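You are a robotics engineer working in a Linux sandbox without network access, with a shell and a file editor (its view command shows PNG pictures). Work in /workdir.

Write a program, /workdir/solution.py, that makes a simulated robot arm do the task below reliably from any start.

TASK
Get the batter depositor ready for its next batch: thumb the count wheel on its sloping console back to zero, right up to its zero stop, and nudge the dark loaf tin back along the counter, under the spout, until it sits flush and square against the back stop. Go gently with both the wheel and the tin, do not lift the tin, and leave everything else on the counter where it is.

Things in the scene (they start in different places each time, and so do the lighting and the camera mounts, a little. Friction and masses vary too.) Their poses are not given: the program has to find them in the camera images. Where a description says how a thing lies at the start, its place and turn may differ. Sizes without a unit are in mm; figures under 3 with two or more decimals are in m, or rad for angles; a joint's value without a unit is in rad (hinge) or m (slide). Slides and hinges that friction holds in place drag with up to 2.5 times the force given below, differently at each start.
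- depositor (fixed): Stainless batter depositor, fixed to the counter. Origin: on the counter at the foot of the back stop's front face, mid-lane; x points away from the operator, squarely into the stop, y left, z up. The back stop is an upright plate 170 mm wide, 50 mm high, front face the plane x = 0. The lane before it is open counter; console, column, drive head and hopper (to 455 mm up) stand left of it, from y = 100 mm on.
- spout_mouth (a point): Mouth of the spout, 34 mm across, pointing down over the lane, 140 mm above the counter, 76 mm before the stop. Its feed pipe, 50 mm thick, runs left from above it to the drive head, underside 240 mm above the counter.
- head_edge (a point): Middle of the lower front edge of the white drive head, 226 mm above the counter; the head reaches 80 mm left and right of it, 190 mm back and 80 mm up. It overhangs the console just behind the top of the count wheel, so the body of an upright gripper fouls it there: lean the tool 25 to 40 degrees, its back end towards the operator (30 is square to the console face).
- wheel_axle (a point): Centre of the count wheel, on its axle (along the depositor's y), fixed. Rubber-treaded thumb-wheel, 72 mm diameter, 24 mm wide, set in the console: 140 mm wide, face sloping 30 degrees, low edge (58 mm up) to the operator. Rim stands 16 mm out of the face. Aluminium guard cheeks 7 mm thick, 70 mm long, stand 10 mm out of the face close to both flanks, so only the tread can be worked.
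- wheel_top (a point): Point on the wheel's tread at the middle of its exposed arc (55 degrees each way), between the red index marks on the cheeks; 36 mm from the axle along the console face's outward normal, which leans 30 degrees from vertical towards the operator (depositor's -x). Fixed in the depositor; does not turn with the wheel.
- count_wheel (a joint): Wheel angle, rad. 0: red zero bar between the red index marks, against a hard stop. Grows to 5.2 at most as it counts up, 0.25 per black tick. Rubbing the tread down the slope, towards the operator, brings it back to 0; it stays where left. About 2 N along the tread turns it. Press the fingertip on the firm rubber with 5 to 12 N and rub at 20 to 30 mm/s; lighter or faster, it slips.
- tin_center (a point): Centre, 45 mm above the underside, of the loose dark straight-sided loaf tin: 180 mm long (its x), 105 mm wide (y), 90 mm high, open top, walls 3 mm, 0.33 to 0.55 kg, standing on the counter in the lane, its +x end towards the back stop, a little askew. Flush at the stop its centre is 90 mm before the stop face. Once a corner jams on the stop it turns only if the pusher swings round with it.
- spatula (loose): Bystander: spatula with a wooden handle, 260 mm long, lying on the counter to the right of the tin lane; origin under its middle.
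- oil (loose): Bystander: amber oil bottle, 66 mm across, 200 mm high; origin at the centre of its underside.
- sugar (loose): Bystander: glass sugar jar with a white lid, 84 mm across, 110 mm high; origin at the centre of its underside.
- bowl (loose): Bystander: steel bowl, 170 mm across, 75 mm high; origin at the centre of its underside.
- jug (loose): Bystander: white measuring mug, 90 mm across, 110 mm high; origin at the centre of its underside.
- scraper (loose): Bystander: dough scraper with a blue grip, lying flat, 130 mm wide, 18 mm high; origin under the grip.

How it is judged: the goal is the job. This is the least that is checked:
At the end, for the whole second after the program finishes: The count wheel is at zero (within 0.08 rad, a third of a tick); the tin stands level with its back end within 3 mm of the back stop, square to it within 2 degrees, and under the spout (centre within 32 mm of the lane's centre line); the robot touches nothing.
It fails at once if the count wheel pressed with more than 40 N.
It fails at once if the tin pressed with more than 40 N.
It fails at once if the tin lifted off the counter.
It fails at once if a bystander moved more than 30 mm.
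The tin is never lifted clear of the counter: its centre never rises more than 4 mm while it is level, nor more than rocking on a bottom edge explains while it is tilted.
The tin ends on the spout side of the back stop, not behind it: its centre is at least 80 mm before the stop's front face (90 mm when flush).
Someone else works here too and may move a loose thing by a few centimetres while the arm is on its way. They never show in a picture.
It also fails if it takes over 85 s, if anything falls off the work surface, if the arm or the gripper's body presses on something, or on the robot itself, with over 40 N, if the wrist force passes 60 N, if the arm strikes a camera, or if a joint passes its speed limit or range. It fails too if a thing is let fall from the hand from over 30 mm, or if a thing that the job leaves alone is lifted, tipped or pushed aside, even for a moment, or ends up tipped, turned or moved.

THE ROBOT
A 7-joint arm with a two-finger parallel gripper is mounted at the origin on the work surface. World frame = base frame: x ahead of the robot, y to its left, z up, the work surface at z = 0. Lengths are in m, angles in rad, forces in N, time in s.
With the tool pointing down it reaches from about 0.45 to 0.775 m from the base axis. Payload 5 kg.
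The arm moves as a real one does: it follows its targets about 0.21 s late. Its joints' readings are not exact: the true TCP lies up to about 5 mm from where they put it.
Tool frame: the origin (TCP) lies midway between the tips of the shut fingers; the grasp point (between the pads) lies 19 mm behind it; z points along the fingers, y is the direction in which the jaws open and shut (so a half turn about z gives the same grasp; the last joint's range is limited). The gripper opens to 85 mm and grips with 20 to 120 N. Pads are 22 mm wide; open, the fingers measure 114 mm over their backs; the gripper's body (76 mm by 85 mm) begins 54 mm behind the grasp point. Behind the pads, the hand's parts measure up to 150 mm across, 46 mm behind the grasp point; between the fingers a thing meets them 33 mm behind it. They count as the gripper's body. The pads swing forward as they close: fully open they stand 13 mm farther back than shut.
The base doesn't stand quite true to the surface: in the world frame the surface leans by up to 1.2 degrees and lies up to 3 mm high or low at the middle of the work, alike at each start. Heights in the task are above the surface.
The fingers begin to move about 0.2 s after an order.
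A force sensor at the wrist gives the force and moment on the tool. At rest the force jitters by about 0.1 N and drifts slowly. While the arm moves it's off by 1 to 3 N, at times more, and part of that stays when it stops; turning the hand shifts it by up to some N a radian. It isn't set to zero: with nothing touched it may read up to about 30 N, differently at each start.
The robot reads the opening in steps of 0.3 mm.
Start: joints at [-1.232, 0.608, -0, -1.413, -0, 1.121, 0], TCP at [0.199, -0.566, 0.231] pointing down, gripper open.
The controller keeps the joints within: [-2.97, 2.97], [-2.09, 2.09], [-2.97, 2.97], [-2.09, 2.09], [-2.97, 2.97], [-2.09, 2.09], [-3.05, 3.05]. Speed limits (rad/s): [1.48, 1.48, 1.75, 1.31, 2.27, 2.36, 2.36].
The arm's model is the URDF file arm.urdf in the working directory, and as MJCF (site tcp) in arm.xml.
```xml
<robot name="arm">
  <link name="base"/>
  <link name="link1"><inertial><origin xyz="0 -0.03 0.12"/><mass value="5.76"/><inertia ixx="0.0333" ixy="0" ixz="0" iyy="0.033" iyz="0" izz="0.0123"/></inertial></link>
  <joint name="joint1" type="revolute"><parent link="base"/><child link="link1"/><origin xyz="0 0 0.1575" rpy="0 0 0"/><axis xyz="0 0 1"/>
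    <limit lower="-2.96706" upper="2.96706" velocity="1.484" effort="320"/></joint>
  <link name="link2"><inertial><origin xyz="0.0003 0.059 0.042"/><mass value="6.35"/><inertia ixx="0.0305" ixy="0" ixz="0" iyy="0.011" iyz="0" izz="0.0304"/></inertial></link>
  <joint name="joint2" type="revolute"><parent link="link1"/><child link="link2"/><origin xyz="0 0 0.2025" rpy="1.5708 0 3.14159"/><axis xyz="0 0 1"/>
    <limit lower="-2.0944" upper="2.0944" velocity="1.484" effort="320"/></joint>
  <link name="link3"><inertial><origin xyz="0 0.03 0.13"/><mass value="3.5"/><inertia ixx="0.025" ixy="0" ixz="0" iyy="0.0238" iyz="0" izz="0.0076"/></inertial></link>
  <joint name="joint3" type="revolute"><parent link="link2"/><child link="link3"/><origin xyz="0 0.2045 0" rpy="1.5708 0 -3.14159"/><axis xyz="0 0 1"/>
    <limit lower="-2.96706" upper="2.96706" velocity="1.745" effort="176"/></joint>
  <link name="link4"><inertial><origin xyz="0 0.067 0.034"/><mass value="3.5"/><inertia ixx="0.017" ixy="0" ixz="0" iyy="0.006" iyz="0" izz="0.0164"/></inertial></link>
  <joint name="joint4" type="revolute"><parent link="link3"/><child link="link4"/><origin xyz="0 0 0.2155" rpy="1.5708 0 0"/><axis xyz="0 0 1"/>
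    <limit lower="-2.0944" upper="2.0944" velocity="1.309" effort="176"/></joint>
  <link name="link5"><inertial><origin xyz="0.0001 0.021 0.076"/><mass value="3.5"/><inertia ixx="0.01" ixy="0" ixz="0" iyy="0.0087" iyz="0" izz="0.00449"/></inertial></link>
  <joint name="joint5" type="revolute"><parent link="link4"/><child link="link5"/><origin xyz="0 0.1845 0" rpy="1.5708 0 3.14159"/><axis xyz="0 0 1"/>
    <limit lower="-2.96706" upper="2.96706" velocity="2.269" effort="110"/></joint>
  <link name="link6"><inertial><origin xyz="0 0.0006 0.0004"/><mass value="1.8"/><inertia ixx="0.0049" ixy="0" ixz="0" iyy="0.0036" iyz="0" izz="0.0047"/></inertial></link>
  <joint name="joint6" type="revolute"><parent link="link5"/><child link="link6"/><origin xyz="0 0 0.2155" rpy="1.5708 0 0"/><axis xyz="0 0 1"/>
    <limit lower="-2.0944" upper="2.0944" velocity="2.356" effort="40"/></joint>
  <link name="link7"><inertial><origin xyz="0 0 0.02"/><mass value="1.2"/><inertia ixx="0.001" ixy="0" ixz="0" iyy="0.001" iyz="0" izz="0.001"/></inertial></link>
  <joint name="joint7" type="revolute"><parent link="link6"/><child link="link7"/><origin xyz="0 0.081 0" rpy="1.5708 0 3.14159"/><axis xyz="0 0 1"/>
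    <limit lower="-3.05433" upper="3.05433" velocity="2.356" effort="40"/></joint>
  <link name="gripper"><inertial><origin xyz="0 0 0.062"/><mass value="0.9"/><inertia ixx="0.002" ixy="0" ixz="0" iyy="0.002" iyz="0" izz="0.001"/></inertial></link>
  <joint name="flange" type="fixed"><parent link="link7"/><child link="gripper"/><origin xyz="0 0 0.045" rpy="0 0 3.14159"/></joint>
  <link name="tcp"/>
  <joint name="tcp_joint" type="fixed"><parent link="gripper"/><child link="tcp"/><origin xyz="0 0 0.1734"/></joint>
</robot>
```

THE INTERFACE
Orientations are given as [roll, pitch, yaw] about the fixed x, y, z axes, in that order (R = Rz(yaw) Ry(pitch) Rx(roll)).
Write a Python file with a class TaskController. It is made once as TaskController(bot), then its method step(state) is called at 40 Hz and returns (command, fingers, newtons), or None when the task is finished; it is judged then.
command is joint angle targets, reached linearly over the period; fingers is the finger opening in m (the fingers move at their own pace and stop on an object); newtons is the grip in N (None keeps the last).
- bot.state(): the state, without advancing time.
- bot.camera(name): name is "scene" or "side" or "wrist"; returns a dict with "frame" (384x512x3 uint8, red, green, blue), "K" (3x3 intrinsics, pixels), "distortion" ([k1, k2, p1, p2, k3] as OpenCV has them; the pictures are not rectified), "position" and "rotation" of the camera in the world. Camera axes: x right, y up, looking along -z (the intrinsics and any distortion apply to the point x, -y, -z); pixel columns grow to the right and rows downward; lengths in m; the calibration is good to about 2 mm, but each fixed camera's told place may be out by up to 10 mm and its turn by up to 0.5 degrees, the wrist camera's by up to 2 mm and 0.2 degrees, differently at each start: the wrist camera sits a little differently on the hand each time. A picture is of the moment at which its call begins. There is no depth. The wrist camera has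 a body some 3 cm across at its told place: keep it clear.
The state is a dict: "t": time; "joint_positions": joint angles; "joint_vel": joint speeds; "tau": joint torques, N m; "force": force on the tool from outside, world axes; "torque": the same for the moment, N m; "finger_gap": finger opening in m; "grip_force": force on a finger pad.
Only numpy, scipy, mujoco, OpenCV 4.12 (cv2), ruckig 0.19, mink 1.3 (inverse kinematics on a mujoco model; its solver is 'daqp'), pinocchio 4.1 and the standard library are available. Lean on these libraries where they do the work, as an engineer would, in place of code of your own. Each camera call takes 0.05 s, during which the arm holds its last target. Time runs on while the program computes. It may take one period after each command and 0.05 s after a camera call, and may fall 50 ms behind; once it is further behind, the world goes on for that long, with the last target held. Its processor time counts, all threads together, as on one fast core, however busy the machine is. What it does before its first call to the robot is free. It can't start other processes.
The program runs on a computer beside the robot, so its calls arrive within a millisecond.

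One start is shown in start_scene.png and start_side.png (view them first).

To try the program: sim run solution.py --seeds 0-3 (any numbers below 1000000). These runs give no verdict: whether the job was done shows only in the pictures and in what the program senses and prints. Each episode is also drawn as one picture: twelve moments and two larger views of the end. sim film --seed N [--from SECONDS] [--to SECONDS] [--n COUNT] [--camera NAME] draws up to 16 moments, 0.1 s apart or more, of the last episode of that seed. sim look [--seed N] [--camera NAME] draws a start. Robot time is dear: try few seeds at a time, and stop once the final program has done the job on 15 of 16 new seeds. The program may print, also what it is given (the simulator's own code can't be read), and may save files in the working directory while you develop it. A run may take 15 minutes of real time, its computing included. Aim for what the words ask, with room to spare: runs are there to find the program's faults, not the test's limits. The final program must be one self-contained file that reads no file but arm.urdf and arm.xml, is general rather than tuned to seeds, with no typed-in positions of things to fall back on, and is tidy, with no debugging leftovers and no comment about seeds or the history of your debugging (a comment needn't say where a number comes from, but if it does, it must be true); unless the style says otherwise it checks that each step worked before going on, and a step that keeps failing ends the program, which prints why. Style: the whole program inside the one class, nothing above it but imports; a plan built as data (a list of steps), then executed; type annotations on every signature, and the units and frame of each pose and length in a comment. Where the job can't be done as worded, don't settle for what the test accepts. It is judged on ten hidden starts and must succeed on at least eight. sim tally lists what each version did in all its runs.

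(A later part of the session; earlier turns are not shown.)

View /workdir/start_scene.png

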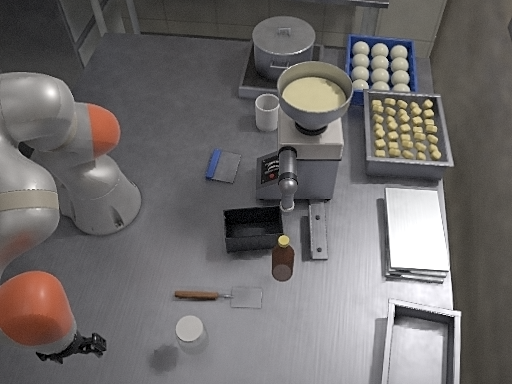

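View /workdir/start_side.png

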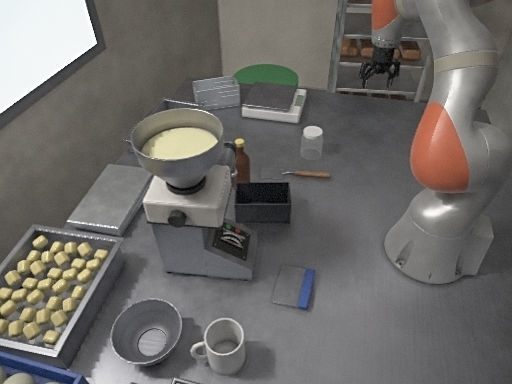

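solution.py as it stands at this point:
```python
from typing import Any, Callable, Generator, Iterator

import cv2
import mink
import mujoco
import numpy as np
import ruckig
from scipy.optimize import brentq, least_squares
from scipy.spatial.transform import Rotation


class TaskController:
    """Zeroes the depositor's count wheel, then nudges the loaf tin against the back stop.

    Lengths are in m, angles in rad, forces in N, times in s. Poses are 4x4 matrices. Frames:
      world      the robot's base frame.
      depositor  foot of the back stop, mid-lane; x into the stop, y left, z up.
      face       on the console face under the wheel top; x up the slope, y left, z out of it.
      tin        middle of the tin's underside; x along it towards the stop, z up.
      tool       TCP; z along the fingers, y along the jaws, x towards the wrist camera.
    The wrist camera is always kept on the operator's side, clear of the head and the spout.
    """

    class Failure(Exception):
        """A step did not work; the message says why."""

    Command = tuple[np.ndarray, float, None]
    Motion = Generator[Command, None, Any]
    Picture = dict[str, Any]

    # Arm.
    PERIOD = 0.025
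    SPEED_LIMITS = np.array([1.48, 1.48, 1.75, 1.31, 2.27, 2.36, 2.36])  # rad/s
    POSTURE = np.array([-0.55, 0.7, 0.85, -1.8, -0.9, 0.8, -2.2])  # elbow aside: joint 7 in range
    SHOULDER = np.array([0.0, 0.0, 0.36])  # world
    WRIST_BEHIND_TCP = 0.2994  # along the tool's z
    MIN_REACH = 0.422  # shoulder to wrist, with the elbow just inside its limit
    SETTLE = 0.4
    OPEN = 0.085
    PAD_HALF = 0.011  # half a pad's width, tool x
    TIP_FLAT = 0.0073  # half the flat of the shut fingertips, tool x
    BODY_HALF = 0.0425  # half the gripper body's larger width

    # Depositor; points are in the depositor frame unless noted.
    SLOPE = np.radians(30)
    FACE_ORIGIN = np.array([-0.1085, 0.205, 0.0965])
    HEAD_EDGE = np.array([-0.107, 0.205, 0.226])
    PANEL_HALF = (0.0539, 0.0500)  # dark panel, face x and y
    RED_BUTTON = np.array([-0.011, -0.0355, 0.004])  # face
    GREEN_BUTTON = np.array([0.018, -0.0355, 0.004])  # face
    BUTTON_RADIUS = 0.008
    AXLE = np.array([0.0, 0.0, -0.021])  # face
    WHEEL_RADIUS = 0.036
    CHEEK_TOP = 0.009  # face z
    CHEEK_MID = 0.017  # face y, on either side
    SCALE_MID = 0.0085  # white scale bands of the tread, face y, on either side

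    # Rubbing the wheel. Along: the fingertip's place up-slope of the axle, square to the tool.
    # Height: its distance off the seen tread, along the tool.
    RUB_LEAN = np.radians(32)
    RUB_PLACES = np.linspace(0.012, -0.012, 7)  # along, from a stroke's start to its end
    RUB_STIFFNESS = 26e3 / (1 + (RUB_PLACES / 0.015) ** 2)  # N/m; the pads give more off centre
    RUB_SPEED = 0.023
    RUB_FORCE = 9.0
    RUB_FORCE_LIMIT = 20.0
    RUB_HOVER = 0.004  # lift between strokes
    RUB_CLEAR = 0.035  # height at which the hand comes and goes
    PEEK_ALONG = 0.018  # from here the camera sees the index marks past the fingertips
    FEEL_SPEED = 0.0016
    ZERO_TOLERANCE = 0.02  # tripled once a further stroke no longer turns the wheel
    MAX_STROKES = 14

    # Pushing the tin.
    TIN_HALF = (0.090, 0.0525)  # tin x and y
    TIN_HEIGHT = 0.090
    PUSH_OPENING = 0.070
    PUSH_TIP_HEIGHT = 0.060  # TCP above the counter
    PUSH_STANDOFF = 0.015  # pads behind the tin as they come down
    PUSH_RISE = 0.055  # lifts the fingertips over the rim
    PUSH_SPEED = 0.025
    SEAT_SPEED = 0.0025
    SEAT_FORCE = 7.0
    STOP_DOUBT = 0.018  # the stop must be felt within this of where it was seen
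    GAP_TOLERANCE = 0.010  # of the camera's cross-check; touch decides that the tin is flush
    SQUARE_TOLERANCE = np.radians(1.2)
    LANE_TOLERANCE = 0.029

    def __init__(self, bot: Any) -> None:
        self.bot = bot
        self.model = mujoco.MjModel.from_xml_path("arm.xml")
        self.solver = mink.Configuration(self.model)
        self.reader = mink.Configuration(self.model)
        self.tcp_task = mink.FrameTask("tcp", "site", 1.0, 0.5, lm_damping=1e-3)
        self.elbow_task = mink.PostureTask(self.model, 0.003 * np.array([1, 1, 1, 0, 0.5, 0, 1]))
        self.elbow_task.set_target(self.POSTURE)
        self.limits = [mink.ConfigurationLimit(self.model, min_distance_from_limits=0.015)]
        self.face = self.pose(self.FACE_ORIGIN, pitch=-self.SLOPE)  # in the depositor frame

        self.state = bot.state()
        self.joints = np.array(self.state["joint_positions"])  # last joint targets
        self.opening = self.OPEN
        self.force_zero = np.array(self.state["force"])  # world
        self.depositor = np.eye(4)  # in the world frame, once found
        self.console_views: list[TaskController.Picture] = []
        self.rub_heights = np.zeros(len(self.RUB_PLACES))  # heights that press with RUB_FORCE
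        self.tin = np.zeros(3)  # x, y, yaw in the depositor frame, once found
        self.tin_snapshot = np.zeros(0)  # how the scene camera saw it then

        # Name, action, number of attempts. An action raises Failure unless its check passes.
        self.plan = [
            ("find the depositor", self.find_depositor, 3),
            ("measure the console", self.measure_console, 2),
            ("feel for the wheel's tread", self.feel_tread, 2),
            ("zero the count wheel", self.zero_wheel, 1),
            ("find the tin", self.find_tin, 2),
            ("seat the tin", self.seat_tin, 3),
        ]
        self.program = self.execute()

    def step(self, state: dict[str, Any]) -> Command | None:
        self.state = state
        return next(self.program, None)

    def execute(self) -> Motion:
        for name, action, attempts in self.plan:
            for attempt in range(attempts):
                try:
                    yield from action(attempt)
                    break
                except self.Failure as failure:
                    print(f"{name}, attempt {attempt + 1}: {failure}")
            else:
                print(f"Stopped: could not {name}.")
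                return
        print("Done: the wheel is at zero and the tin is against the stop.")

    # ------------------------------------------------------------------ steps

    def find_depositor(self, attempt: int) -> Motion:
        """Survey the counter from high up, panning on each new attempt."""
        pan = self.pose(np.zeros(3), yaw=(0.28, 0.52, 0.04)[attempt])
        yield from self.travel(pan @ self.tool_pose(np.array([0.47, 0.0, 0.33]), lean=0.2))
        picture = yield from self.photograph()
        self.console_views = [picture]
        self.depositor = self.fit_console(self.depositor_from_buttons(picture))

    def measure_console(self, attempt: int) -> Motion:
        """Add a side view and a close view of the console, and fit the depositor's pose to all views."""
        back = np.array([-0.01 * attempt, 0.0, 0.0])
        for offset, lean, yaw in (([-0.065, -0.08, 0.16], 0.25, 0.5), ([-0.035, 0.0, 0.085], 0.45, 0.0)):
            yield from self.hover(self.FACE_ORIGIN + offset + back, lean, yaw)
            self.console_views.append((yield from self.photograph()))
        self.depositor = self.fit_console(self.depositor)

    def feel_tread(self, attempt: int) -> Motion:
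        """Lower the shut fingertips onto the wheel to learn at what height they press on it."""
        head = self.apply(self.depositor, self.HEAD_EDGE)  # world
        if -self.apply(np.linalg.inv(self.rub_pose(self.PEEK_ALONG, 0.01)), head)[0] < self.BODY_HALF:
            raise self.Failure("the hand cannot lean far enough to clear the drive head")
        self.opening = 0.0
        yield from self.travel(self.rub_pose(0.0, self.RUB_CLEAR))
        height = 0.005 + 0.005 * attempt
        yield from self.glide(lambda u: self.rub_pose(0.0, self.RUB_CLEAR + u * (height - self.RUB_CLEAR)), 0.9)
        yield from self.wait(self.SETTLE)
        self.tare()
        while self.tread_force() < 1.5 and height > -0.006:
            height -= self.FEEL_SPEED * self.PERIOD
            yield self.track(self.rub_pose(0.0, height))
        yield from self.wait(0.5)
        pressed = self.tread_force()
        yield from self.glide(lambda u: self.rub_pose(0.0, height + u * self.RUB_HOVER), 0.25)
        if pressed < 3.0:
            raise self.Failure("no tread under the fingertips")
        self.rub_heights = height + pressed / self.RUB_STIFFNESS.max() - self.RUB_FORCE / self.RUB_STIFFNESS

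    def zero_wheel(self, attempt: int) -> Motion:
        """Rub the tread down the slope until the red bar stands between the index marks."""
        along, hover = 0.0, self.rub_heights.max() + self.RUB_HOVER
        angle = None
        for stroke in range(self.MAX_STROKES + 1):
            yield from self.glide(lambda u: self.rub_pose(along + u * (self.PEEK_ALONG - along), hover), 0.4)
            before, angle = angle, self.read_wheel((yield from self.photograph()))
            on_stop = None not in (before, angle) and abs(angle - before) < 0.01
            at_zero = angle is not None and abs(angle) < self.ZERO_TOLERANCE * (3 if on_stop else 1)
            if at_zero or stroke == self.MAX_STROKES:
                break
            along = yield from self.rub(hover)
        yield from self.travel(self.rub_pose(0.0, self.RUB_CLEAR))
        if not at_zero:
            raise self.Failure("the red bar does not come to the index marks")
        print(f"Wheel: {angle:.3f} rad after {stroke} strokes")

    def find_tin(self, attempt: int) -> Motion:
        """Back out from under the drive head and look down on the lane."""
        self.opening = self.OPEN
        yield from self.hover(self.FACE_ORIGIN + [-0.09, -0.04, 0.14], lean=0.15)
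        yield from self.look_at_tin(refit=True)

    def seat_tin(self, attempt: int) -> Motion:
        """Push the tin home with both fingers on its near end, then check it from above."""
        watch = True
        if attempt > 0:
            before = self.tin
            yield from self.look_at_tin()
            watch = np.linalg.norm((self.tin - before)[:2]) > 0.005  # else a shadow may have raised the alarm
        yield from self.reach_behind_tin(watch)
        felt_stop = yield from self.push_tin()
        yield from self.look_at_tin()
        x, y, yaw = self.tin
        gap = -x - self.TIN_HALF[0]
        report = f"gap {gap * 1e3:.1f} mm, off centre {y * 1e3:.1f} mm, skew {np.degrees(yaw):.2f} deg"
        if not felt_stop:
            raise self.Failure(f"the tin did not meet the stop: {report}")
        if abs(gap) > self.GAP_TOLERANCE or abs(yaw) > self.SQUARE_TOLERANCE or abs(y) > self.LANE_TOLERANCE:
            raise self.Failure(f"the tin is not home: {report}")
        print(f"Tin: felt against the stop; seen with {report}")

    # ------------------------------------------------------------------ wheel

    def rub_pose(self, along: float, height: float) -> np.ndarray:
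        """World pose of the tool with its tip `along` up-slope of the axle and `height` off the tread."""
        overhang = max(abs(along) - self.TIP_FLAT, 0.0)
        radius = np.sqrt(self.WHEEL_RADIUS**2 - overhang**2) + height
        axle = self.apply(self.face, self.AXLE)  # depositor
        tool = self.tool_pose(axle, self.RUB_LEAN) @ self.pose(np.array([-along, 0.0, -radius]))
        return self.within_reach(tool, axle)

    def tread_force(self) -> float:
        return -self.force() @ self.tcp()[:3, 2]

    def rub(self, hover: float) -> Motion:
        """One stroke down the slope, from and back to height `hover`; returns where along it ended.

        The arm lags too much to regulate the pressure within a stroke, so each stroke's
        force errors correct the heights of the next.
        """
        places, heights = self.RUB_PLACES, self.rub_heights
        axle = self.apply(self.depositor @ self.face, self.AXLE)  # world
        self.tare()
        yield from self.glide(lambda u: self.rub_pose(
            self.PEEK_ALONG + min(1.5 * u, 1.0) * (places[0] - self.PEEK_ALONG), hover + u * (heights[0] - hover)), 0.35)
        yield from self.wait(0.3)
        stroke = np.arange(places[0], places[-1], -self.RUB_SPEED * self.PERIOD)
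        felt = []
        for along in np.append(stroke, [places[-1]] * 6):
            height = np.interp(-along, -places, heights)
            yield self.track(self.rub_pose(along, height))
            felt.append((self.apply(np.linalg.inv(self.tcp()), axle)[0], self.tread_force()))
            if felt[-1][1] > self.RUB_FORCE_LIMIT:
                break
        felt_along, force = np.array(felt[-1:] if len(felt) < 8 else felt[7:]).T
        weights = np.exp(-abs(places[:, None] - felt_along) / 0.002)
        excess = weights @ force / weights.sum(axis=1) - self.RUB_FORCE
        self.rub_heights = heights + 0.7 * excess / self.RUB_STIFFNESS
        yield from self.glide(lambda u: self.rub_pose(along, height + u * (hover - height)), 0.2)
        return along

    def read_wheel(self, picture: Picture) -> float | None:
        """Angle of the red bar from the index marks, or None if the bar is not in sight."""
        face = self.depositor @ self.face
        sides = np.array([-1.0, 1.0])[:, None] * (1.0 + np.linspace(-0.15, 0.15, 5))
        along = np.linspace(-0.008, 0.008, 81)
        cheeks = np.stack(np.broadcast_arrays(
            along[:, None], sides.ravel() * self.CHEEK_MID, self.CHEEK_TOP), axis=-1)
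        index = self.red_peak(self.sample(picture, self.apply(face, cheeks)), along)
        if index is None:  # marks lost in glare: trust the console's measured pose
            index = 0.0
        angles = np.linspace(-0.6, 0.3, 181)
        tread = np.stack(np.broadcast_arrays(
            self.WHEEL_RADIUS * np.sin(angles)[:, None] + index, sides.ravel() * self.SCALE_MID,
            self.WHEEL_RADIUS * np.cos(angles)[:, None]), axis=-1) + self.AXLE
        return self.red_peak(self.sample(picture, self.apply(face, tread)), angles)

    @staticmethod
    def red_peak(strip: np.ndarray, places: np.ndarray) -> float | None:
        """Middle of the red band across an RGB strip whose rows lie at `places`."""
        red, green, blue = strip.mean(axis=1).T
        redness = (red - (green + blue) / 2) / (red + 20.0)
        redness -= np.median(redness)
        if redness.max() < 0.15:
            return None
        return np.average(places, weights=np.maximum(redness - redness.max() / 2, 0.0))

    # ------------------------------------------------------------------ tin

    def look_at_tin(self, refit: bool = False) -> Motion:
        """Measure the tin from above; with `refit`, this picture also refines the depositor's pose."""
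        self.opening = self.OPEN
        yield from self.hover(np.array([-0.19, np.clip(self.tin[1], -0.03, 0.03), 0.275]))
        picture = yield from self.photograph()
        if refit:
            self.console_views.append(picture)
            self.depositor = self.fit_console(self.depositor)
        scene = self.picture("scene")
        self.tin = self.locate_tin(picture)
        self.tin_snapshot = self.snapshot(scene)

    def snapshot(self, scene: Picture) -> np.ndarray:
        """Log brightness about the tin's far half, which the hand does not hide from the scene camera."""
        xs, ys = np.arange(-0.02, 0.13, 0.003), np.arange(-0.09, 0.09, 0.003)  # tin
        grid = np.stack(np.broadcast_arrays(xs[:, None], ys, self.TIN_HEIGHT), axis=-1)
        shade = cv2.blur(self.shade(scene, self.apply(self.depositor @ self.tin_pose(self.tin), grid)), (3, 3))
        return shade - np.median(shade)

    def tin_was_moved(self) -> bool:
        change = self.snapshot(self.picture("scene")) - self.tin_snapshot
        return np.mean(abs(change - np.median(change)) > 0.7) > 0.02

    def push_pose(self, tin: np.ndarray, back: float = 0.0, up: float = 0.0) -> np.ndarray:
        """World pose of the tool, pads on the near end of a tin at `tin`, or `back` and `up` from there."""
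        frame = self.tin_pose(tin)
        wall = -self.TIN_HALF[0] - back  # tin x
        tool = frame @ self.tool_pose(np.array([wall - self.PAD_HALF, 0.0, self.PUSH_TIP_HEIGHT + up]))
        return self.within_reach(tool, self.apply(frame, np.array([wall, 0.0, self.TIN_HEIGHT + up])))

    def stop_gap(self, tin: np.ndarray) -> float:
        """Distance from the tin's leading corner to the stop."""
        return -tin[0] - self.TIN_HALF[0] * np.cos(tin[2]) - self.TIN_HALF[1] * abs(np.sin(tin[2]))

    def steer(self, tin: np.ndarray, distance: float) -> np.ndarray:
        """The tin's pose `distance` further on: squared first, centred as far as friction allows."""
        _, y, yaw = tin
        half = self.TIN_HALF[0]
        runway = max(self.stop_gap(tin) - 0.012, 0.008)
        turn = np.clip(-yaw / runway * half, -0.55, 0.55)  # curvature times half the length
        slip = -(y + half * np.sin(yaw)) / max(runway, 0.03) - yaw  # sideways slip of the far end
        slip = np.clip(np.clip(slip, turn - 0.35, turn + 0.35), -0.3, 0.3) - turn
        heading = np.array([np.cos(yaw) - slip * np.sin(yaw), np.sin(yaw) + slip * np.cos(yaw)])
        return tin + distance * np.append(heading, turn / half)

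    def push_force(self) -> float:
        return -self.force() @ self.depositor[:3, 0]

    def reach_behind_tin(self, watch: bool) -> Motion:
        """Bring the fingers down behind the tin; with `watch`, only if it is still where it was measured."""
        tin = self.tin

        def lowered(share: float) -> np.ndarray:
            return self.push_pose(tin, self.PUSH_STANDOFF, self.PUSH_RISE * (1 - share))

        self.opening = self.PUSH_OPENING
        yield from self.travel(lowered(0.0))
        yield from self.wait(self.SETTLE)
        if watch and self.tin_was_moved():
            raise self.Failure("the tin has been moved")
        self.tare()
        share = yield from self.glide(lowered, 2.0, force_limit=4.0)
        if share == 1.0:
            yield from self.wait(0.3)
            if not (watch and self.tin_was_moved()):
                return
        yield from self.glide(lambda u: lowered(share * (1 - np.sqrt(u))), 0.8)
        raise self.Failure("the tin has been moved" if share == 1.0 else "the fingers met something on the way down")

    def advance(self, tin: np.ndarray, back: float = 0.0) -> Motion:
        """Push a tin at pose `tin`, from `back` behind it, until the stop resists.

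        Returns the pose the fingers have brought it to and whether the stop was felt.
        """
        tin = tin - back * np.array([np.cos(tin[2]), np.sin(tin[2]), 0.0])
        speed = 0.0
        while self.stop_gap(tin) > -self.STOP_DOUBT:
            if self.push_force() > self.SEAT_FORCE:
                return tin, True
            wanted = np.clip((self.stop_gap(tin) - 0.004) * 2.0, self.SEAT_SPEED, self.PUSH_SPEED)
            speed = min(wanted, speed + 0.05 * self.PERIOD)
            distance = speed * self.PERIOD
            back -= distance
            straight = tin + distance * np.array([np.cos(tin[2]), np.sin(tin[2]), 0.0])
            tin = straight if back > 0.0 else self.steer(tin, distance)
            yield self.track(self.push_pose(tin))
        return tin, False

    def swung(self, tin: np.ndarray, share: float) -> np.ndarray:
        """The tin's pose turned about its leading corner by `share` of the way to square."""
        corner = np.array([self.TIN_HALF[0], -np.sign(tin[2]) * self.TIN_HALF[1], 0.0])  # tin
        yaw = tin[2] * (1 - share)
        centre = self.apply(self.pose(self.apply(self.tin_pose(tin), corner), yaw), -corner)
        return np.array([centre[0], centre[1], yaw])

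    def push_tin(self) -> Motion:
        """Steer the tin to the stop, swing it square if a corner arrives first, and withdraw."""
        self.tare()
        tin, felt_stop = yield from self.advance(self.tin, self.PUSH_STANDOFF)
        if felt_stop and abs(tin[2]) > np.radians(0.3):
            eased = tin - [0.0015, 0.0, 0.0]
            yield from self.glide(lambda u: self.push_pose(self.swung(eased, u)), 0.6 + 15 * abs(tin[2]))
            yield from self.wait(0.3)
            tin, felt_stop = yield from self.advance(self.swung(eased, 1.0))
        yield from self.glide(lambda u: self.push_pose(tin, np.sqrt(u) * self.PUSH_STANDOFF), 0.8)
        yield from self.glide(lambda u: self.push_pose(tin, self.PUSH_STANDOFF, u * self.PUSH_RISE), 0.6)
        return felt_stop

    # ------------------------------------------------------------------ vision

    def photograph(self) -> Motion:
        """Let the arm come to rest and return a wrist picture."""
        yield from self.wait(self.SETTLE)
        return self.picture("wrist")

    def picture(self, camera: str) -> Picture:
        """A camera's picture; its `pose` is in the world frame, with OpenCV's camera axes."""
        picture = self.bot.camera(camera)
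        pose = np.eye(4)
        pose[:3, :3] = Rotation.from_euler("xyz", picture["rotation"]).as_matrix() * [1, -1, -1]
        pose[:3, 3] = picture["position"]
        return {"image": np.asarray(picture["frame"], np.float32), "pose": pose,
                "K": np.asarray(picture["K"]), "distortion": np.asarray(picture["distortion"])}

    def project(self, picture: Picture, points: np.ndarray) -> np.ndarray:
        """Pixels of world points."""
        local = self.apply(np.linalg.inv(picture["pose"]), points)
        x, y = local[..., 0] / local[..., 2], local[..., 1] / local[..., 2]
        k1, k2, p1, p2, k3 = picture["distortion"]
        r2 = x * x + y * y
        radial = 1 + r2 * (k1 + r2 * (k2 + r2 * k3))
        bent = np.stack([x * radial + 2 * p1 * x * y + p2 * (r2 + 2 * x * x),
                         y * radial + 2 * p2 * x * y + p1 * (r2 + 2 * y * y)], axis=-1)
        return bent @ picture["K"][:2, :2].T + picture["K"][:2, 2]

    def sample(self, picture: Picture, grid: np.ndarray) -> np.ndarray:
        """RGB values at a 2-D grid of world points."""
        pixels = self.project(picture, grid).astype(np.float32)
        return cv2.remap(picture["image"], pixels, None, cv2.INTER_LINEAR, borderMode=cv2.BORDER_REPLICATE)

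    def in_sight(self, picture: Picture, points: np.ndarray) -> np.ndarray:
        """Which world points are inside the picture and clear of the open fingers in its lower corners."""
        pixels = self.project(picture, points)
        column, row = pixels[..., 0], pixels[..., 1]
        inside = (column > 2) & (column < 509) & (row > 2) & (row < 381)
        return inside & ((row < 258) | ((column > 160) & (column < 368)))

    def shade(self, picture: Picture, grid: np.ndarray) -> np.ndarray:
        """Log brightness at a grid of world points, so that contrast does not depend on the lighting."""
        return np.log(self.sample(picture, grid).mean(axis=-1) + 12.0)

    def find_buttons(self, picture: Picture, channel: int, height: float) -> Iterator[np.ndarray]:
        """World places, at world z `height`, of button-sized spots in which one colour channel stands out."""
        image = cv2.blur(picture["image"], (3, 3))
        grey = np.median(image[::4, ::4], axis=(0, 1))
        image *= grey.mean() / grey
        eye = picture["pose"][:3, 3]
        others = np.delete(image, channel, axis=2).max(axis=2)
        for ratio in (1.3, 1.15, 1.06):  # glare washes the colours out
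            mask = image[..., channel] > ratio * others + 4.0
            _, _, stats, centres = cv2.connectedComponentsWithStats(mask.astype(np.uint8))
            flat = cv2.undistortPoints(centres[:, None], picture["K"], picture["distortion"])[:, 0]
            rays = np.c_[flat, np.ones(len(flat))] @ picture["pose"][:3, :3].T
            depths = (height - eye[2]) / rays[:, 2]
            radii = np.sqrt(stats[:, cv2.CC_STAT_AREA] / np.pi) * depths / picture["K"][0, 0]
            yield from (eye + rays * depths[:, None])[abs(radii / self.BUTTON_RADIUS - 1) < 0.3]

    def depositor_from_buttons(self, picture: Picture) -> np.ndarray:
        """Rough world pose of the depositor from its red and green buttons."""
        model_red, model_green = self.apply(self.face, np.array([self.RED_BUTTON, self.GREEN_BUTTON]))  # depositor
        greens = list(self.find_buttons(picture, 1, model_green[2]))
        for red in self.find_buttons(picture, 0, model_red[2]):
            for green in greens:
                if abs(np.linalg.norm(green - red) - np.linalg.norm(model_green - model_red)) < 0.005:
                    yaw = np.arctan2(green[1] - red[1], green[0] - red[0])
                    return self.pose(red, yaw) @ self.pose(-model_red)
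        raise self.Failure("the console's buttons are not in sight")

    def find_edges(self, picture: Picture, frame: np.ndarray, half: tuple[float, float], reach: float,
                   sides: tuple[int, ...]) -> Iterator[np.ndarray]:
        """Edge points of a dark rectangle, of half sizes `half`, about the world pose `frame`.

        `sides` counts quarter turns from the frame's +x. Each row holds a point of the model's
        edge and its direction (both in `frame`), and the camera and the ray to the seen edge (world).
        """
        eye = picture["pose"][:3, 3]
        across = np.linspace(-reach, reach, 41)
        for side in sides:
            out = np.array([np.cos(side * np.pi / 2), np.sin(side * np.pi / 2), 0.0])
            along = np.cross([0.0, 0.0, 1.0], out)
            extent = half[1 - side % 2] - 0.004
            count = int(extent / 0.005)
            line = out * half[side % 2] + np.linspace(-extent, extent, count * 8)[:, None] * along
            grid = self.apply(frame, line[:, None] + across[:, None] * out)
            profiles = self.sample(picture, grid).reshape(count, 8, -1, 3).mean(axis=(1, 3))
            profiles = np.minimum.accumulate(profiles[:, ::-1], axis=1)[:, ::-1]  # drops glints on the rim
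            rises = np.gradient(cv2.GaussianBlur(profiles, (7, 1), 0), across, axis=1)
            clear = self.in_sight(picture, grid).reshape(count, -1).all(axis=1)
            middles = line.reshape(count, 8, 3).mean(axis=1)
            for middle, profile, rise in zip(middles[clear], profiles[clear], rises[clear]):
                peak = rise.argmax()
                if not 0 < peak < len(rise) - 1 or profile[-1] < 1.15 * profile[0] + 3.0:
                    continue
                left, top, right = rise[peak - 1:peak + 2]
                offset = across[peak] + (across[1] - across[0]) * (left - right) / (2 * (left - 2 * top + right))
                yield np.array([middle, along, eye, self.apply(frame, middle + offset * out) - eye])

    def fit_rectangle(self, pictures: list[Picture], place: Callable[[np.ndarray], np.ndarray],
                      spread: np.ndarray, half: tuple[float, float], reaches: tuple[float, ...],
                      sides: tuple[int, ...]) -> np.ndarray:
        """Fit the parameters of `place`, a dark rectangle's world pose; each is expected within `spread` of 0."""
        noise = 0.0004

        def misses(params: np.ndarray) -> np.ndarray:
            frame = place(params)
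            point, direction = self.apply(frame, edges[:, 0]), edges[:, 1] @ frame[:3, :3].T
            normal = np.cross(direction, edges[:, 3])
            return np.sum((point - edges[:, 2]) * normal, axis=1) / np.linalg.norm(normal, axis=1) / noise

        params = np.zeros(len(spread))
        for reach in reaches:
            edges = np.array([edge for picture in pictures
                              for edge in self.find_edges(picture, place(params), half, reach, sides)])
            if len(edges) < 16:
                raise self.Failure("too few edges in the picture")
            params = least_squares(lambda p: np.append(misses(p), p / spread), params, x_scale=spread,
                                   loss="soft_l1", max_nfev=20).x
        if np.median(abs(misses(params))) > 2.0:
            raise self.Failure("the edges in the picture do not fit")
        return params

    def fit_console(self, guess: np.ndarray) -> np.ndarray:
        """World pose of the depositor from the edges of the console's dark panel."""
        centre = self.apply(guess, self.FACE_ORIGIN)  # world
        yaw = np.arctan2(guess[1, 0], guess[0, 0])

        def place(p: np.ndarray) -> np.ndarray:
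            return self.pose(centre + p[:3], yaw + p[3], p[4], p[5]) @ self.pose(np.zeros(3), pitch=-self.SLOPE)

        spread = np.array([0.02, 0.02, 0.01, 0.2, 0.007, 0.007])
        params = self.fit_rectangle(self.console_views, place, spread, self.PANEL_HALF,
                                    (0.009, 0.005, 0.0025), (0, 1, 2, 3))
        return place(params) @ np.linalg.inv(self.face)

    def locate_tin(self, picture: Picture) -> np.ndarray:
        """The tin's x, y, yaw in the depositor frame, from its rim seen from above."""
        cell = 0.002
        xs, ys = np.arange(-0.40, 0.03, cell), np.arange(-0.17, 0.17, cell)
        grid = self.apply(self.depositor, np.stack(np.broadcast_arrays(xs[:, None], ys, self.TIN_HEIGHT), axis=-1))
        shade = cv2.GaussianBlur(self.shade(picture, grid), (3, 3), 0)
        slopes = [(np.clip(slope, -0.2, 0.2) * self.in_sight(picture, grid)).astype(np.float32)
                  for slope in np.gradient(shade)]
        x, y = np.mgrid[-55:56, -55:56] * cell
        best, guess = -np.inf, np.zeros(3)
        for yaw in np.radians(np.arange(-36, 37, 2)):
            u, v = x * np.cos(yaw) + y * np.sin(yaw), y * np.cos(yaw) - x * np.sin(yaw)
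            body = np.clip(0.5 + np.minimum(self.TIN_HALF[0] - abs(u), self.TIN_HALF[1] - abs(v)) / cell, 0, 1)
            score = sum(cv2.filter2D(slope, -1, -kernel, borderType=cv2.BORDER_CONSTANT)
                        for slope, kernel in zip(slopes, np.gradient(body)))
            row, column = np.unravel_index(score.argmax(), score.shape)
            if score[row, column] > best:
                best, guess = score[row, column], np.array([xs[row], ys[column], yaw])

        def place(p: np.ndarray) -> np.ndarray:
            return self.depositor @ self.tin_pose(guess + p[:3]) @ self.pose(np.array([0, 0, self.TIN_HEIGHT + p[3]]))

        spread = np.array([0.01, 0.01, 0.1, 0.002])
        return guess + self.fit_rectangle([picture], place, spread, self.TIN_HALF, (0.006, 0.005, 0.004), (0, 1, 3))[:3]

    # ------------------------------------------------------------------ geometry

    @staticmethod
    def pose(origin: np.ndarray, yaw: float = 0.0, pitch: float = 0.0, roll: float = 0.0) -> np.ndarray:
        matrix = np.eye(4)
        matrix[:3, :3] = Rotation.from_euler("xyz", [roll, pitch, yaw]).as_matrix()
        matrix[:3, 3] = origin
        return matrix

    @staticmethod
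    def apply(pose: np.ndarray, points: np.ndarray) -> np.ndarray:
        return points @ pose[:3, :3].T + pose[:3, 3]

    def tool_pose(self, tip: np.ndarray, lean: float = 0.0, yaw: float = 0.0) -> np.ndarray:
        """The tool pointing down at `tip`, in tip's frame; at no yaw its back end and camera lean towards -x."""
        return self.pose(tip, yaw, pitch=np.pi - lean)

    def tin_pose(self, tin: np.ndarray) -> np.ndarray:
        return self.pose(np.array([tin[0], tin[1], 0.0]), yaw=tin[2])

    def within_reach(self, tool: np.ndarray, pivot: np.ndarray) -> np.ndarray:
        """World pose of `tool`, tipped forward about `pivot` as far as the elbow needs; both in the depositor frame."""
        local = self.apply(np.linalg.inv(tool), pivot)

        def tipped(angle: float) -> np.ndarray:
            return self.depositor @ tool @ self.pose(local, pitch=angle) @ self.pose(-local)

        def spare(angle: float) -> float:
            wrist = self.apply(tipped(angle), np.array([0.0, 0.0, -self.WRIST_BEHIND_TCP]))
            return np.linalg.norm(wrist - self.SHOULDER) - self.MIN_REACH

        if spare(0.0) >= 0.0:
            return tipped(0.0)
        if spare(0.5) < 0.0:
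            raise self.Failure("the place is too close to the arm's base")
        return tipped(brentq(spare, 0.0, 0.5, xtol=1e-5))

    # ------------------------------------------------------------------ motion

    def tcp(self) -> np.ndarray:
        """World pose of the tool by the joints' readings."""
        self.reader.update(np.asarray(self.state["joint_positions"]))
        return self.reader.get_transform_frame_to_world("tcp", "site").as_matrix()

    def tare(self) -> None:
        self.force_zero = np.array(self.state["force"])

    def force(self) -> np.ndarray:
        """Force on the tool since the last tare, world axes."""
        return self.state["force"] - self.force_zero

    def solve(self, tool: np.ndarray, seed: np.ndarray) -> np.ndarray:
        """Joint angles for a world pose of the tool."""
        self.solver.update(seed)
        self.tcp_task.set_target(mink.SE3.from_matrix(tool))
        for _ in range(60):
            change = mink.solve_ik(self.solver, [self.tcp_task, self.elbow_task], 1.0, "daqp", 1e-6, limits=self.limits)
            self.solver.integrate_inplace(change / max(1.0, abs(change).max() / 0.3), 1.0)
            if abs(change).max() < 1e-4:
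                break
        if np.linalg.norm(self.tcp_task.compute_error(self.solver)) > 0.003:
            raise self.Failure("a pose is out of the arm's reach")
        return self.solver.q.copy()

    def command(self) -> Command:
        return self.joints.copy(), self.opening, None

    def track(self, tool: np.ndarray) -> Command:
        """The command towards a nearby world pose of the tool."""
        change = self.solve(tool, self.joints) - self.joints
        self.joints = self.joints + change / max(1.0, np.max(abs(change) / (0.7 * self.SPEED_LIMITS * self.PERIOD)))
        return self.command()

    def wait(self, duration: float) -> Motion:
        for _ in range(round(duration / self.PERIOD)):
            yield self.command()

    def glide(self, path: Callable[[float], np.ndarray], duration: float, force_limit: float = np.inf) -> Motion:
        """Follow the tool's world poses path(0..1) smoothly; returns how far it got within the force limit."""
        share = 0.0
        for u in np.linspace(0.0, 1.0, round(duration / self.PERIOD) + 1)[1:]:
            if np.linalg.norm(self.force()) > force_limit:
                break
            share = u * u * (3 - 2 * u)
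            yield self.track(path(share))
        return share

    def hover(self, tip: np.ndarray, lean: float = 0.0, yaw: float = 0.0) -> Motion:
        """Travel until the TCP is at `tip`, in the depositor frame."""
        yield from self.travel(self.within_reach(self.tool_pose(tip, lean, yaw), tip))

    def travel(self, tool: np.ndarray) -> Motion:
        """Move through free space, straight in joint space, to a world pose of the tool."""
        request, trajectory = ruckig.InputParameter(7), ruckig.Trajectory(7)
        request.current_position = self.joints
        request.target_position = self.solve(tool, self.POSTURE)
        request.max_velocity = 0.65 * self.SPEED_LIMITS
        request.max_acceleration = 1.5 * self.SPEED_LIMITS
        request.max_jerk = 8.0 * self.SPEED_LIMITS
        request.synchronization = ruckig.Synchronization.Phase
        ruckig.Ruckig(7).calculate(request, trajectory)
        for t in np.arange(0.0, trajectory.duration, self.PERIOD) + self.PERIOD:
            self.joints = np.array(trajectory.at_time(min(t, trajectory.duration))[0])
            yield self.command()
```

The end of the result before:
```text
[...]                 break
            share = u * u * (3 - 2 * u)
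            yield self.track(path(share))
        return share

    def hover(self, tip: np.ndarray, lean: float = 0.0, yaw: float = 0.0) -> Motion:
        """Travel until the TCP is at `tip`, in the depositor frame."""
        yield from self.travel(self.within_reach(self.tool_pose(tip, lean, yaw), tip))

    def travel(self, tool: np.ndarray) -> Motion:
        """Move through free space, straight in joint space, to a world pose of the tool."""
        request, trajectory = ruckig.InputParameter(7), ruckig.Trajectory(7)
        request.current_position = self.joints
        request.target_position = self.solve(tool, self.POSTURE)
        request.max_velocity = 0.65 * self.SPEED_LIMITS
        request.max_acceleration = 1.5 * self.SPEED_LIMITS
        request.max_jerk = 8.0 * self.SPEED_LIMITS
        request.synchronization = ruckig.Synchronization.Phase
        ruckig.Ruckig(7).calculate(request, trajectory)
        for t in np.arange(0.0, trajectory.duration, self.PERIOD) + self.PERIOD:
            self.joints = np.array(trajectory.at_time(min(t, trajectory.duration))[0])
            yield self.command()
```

```bash
cd /workdir; python - <<'E'
s=open('solution.py').read()
def between(a,b,new):
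    global s
    i=s.index(a);j=s.index(b,i);s=s[:i]+new+s[j:]
def rep(a,b):
    global s
    assert a in s,a
    s=s.replace(a,b)
between("    # Arm.","    def __init__",'''    # Arm.
    PERIOD = 0.025  # s
    SETTLE = 0.4  # s for the arm to catch up with its targets
    SPEED_LIMITS = np.array([1.48, 1.48, 1.75, 1.31, 2.27, 2.36, 2.36])  # rad/s
    POSTURE = np.array([-0.55, 0.7, 0.85, -1.8, -0.9, 0.8, -2.2])  # rad; elbow aside keeps joint 7 in range
    SHOULDER = np.array([0.0, 0.0, 0.36])  # m, world
    WRIST_BEHIND_TCP = 0.2994  # m, tool z
    MIN_REACH = 0.422  # m from shoulder to wrist, with the elbow just inside its limit
    OPEN = 0.085  # m, tool y
    PAD_HALF = 0.011  # m, tool x: half a pad's width
    TIP_FLAT = 0.0073  # m, tool x: half the flat of the shut fingertips
    BODY_HALF = 0.0425  # m, across the tool: half the gripper body's larger width

    # The depositor's shape.
    SLOPE = np.radians(30)
    FACE_ORIGIN = np.array([-0.1085, 0.205, 0.0965])  # m, depositor
    HEAD_EDGE = np.array([-0.107, 0.205, 0.226])  # m, depositor
    PANEL_HALF = (0.0539, 0.0500)  # m, face x and y: the dark panel
    RED_BUTTON = np.array([-0.011, -0.0355, 0.004])  # m, face
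    GREEN_BUTTON = np.array([0.018, -0.0355, 0.004])  # m, face
    BUTTON_RADIUS = 0.008  # m
    AXLE = np.array([0.0, 0.0, -0.021])  # m, face
    WHEEL_RADIUS = 0.036  # m
    CHEEK_TOP = 0.009  # m, face z
    CHEEK_MID = 0.017  # m, face y, on either side
    SCALE_MID = 0.0085  # m, face y, on either side: the tread's white scale bands

    # Rubbing the wheel. Along: the fingertip's place up-slope of the axle, in tool -x.
    # Height: its distance off the seen tread, in tool -z.
    RUB_LEAN = np.radians(32)
    RUB_PLACES = np.linspace(0.012, -0.012, 7)  # m along, from a stroke's start to its end
    RUB_STIFFNESS = 26e3 / (1 + (RUB_PLACES / 0.015) ** 2)  # N/m; the contact is softer off centre
    RUB_SPEED = 0.023  # m/s
    RUB_FORCE = 9.0  # N
    RUB_FORCE_LIMIT = 20.0  # N; cuts a stroke short
    RUB_HOVER = 0.004  # m of height between strokes
    RUB_CLEAR = 0.035  # m of height at which the hand comes and goes
    PEEK_ALONG = 0.018  # m along, from where the camera sees the index marks past the fingertips
    FEEL_SPEED = 0.0016  # m/s
    ZERO_TOLERANCE = 0.02  # rad; tripled once a further stroke no longer turns the wheel
    MAX_STROKES = 14

    # Pushing the tin.
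    TIN_HALF = (0.090, 0.0525)  # m, tin x and y
    TIN_HEIGHT = 0.090  # m, tin z
    PUSH_OPENING = 0.070  # m, tool y
    PUSH_TIP_HEIGHT = 0.060  # m, tin z of the TCP
    PUSH_STANDOFF = 0.015  # m, tin -x: from the tin to the pads as they come down
    PUSH_RISE = 0.055  # m, tin z: lifts the fingertips over the rim
    PUSH_SPEED = 0.025  # m/s
    SEAT_SPEED = 0.0025  # m/s
    SEAT_FORCE = 7.0  # N
    STOP_DOUBT = 0.018  # m, depositor x: how far past its seen place the stop is felt for
    GAP_TOLERANCE = 0.010  # m, depositor x: the camera only cross-checks, touch decides that the tin is flush
    LANE_TOLERANCE = 0.029  # m, depositor y
    SQUARE_TOLERANCE = np.radians(1.2)

''')
rep("face       on the console face under the wheel top;","face       on the console's panel under the wheel top;")
between("        local = self.apply(np.linalg.inv(picture","    def sample",'''        local = self.apply(np.linalg.inv(picture["pose"]), points).reshape(-1, 3)
        pixels, _ = cv2.projectPoints(local, np.zeros(3), np.zeros(3), picture["K"], picture["distortion"])
        return pixels.reshape(*points.shape[:-1], 2)

''')
rep("tool: np.ndarray, seed: np.ndarray","tool: np.ndarray, start: np.ndarray");rep("self.solver.update(seed)","self.solver.update(start)")
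rep('"""Joint angles for a world pose of the tool."""','"""Joint angles for a world pose of the tool, searched from the angles `start`."""')
rep('''        yield from self.travel(pan @ self.tool_pose(np.array([0.47, 0.0, 0.33]), lean=0.2))
''','''        lookout = self.tool_pose(np.array([0.47, 0.0, 0.33]), lean=0.2)  # m, world before the pan
        yield from self.travel(pan @ lookout)
''')
rep('''        back = np.array([-0.01 * attempt, 0.0, 0.0])
        for offset, lean, yaw in (([-0.065, -0.08, 0.16], 0.25, 0.5), ([-0.035, 0.0, 0.085], 0.45, 0.0)):
            yield from self.hover(self.FACE_ORIGIN + offset + back, lean, yaw)
''','''        centre = self.FACE_ORIGIN - [0.01 * attempt, 0.0, 0.0]  # m, depositor
        views = (([-0.065, -0.08, 0.16], 0.25, 0.5), ([-0.035, 0.0, 0.085], 0.45, 0.0))  # TCP offset, lean, yaw
        for offset, lean, yaw in views:
            yield from self.hover(centre + offset, lean, yaw)
''')
rep("height = 0.005 + 0.005 * attempt","height = 0.005 + 0.005 * attempt  # m off the seen tread")
rep("[-0.09, -0.04, 0.14], lean=0.15)","[-0.09, -0.04, 0.14], lean=0.15)  # m, depositor")
rep("0.03, 0.03), 0.275]))","0.03, 0.03), 0.275]))  # m, depositor")
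rep('''        self.tare()
        yield from self.glide(lambda u: self.rub_pose(
            self.PEEK_ALONG + min(1.5 * u, 1.0) * (places[0] - self.PEEK_ALONG), hover + u * (heights[0] - hover)), 0.35)
''','''
        def landing(u: float) -> np.ndarray:
            along = np.interp(u, [0.0, 2 / 3], [self.PEEK_ALONG, places[0]])
            return self.rub_pose(along, hover + u * (heights[0] - hover))

        self.tare()
        yield from self.glide(landing, 0.35)
''')
rep("felt_along, force = np.array(felt[-1:] if len(felt) < 8 else felt[7:]).T","felt_along, force = np.array(felt[7:] or felt[-1:]).T  # the first samples precede the arm's motion")
rep("along = np.linspace(-0.008, 0.008, 81)","along = np.linspace(-0.008, 0.008, 81)  # m, face x")
rep('''        share = yield from self.glide(lowered, 2.0, force_limit=4.0)
''','''        share = yield from self.glide(lowered, 3.4, force_limit=5.0)
''')
rep('''            return self.push_pose(tin, self.PUSH_STANDOFF, self.PUSH_RISE * (1 - share))
''','''            up = np.interp(share, [0.0, 0.25, 0.75, 1.0], [1.0, 0.5, 0.3, 0.0])  # slowest at the rim's height
            return self.push_pose(tin, self.PUSH_STANDOFF, up * self.PUSH_RISE)
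''')
rep("eased = tin - [0.0015, 0.0, 0.0]","eased = tin - [0.0015, 0.0, 0.0]  # m, depositor: takes the load off the corner")
rep("runway = max(self.stop_gap(tin) - 0.012, 0.008)","runway = max(self.stop_gap(tin) - 0.012, 0.008)  # m left in which to turn")
rep("        slip = np.clip(np.clip(slip, turn","        # The fingers' friction bounds the centre's slip; their spread bounds the far end's.\n        slip = np.clip(np.clip(slip, turn")
rep("np.arange(-0.09, 0.09, 0.003)  # tin","np.arange(-0.09, 0.09, 0.003)  # m, tin")
rep("np.arange(-0.17, 0.17, cell)\n","np.arange(-0.17, 0.17, cell)  # m, depositor: the lane\n")
rep("cell = 0.002\n","cell = 0.002  # m\n");rep("noise = 0.0004\n","noise = 0.0004  # m, of one edge point\n")
rep("0.2, 0.007, 0.007])","0.2, 0.007, 0.007])  # world x, y, z, yaw, pitch, roll")
rep("spread = np.array([0.01, 0.01, 0.1, 0.002])","spread = np.array([0.01, 0.01, 0.1, 0.002])  # depositor x, y, yaw, z")
rep("        return guess + self.fit_rectangle([picture], place, spread, self.TIN_HALF, (0.006, 0.005, 0.004), (0, 1, 3))[:3]","        sides = (0, 1, 3)  # the near side of the rim is seen against the tin's own wall\n        return guess + self.fit_rectangle([picture], place, spread, self.TIN_HALF, (0.006, 0.005, 0.004), sides)[:3]")
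rep("    def tread_force(self) -> float:\n","    def tread_force(self) -> float:\n        \"\"\"How hard the fingertips press along the tool.\"\"\"\n")
rep("    def push_force(self) -> float:\n","    def push_force(self) -> float:\n        \"\"\"How hard the fingers push towards the stop.\"\"\"\n")
rep("    def tin_pose(self, tin: np.ndarray) -> np.ndarray:\n","    def tin_pose(self, tin: np.ndarray) -> np.ndarray:\n        \"\"\"Pose in the depositor frame of a tin at x, y, yaw.\"\"\"\n")
rep("    def tin_was_moved(self) -> bool:\n","    def tin_was_moved(self) -> bool:\n        \"\"\"Whether the scene camera now sees the tin's outline elsewhere.\"\"\"\n")
open('solution.py','w').write(s)
E
awk 'length>120{print FNR": "length}' solution.py; python -m dev.ed data/run_703* data/run_727*; python -m dev.bt | wc -l; sim run solution.py --seeds 100-103
```

```text
data/run_703_13_18267.pkl [-186.51   -2.41   -0.23] 43 [-186.3    -2.41   92.32    0.      0.     -0.21]
data/run_703_13_18267.pkl [-90.49  -1.11   0.19] 38 [-90.58  -1.11  91.73   0.     0.     0.19]
data/run_727_15_18264.pkl [-200.44   -2.05  -10.02] 43 [-200.42   -2.05   93.65    0.      0.    -10.01]
data/run_727_15_18264.pkl [-90.4   -4.29  -0.05] 38 [-90.34  -4.29  91.59  -0.     0.    -0.06]
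8
seed 100: ran (43.68 s, 0.38 s of it while the program computed)
  peaks (forces smoothed over 0.04 s; joint_speed as a share of its limit): {'wrist_N': 12.8, 'joint_speed': 0.65}
  printed:
    Wheel: -0.002 rad after 3 strokes
    Tin: felt against the stop; seen with gap -0.4 mm, off centre 1.7 mm, skew 0.12 deg
    Done: the wheel is at zero and the tin is against the stop.
seed 101: ran (44.6 s, 0.35 s of it while the program computed)
  peaks (forces smoothed over 0.04 s; joint_speed as a share of its limit): {'wrist_N': 12.03, 'joint_speed': 0.65}
  printed:
    Wheel: 0.004 rad after 3 strokes
    Tin: felt against the stop; seen with gap -0.0 mm, off centre 0.7 mm, skew 0.19 deg
    Done: the wheel is at zero and the tin is against the stop.
seed 102: ran (7.25 s)
  peaks (forces smoothed over 0.04 s; joint_speed as a share of its limit): {'wrist_N': 2.34, 'joint_speed': 0.65}
  printed:
    feel for the wheel's tread, attempt 1: the hand cannot lean far enough to clear the drive head
    feel for the wheel's tread, attempt 2: the hand cannot lean far enough to clear the drive head
    Stopped: could not feel for the wheel's tread.
seed 103: ran (44.38 s, 0.36 s of it while the program computed)
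  peaks (forces smoothed over 0.04 s; joint_speed as a share of its limit): {'wrist_N': 11.22, 'joint_speed': 0.65}
  printed:
    Wheel: 0.001 rad after 3 strokes
    Tin: felt against the stop; seen with gap -0.2 mm, off centre -2.0 mm, skew 0.05 deg
    Done: the wheel is at zero and the tin is against the stop.
seed 100 drawn, picture: /workdir/pics/film_20_100.png
seed 101 drawn, picture: /workdir/pics/film_20_101.png
seed 102 drawn, picture: /workdir/pics/film_20_102.png
seed 103 drawn, picture: /workdir/pics/film_20_103.png
4 run
```

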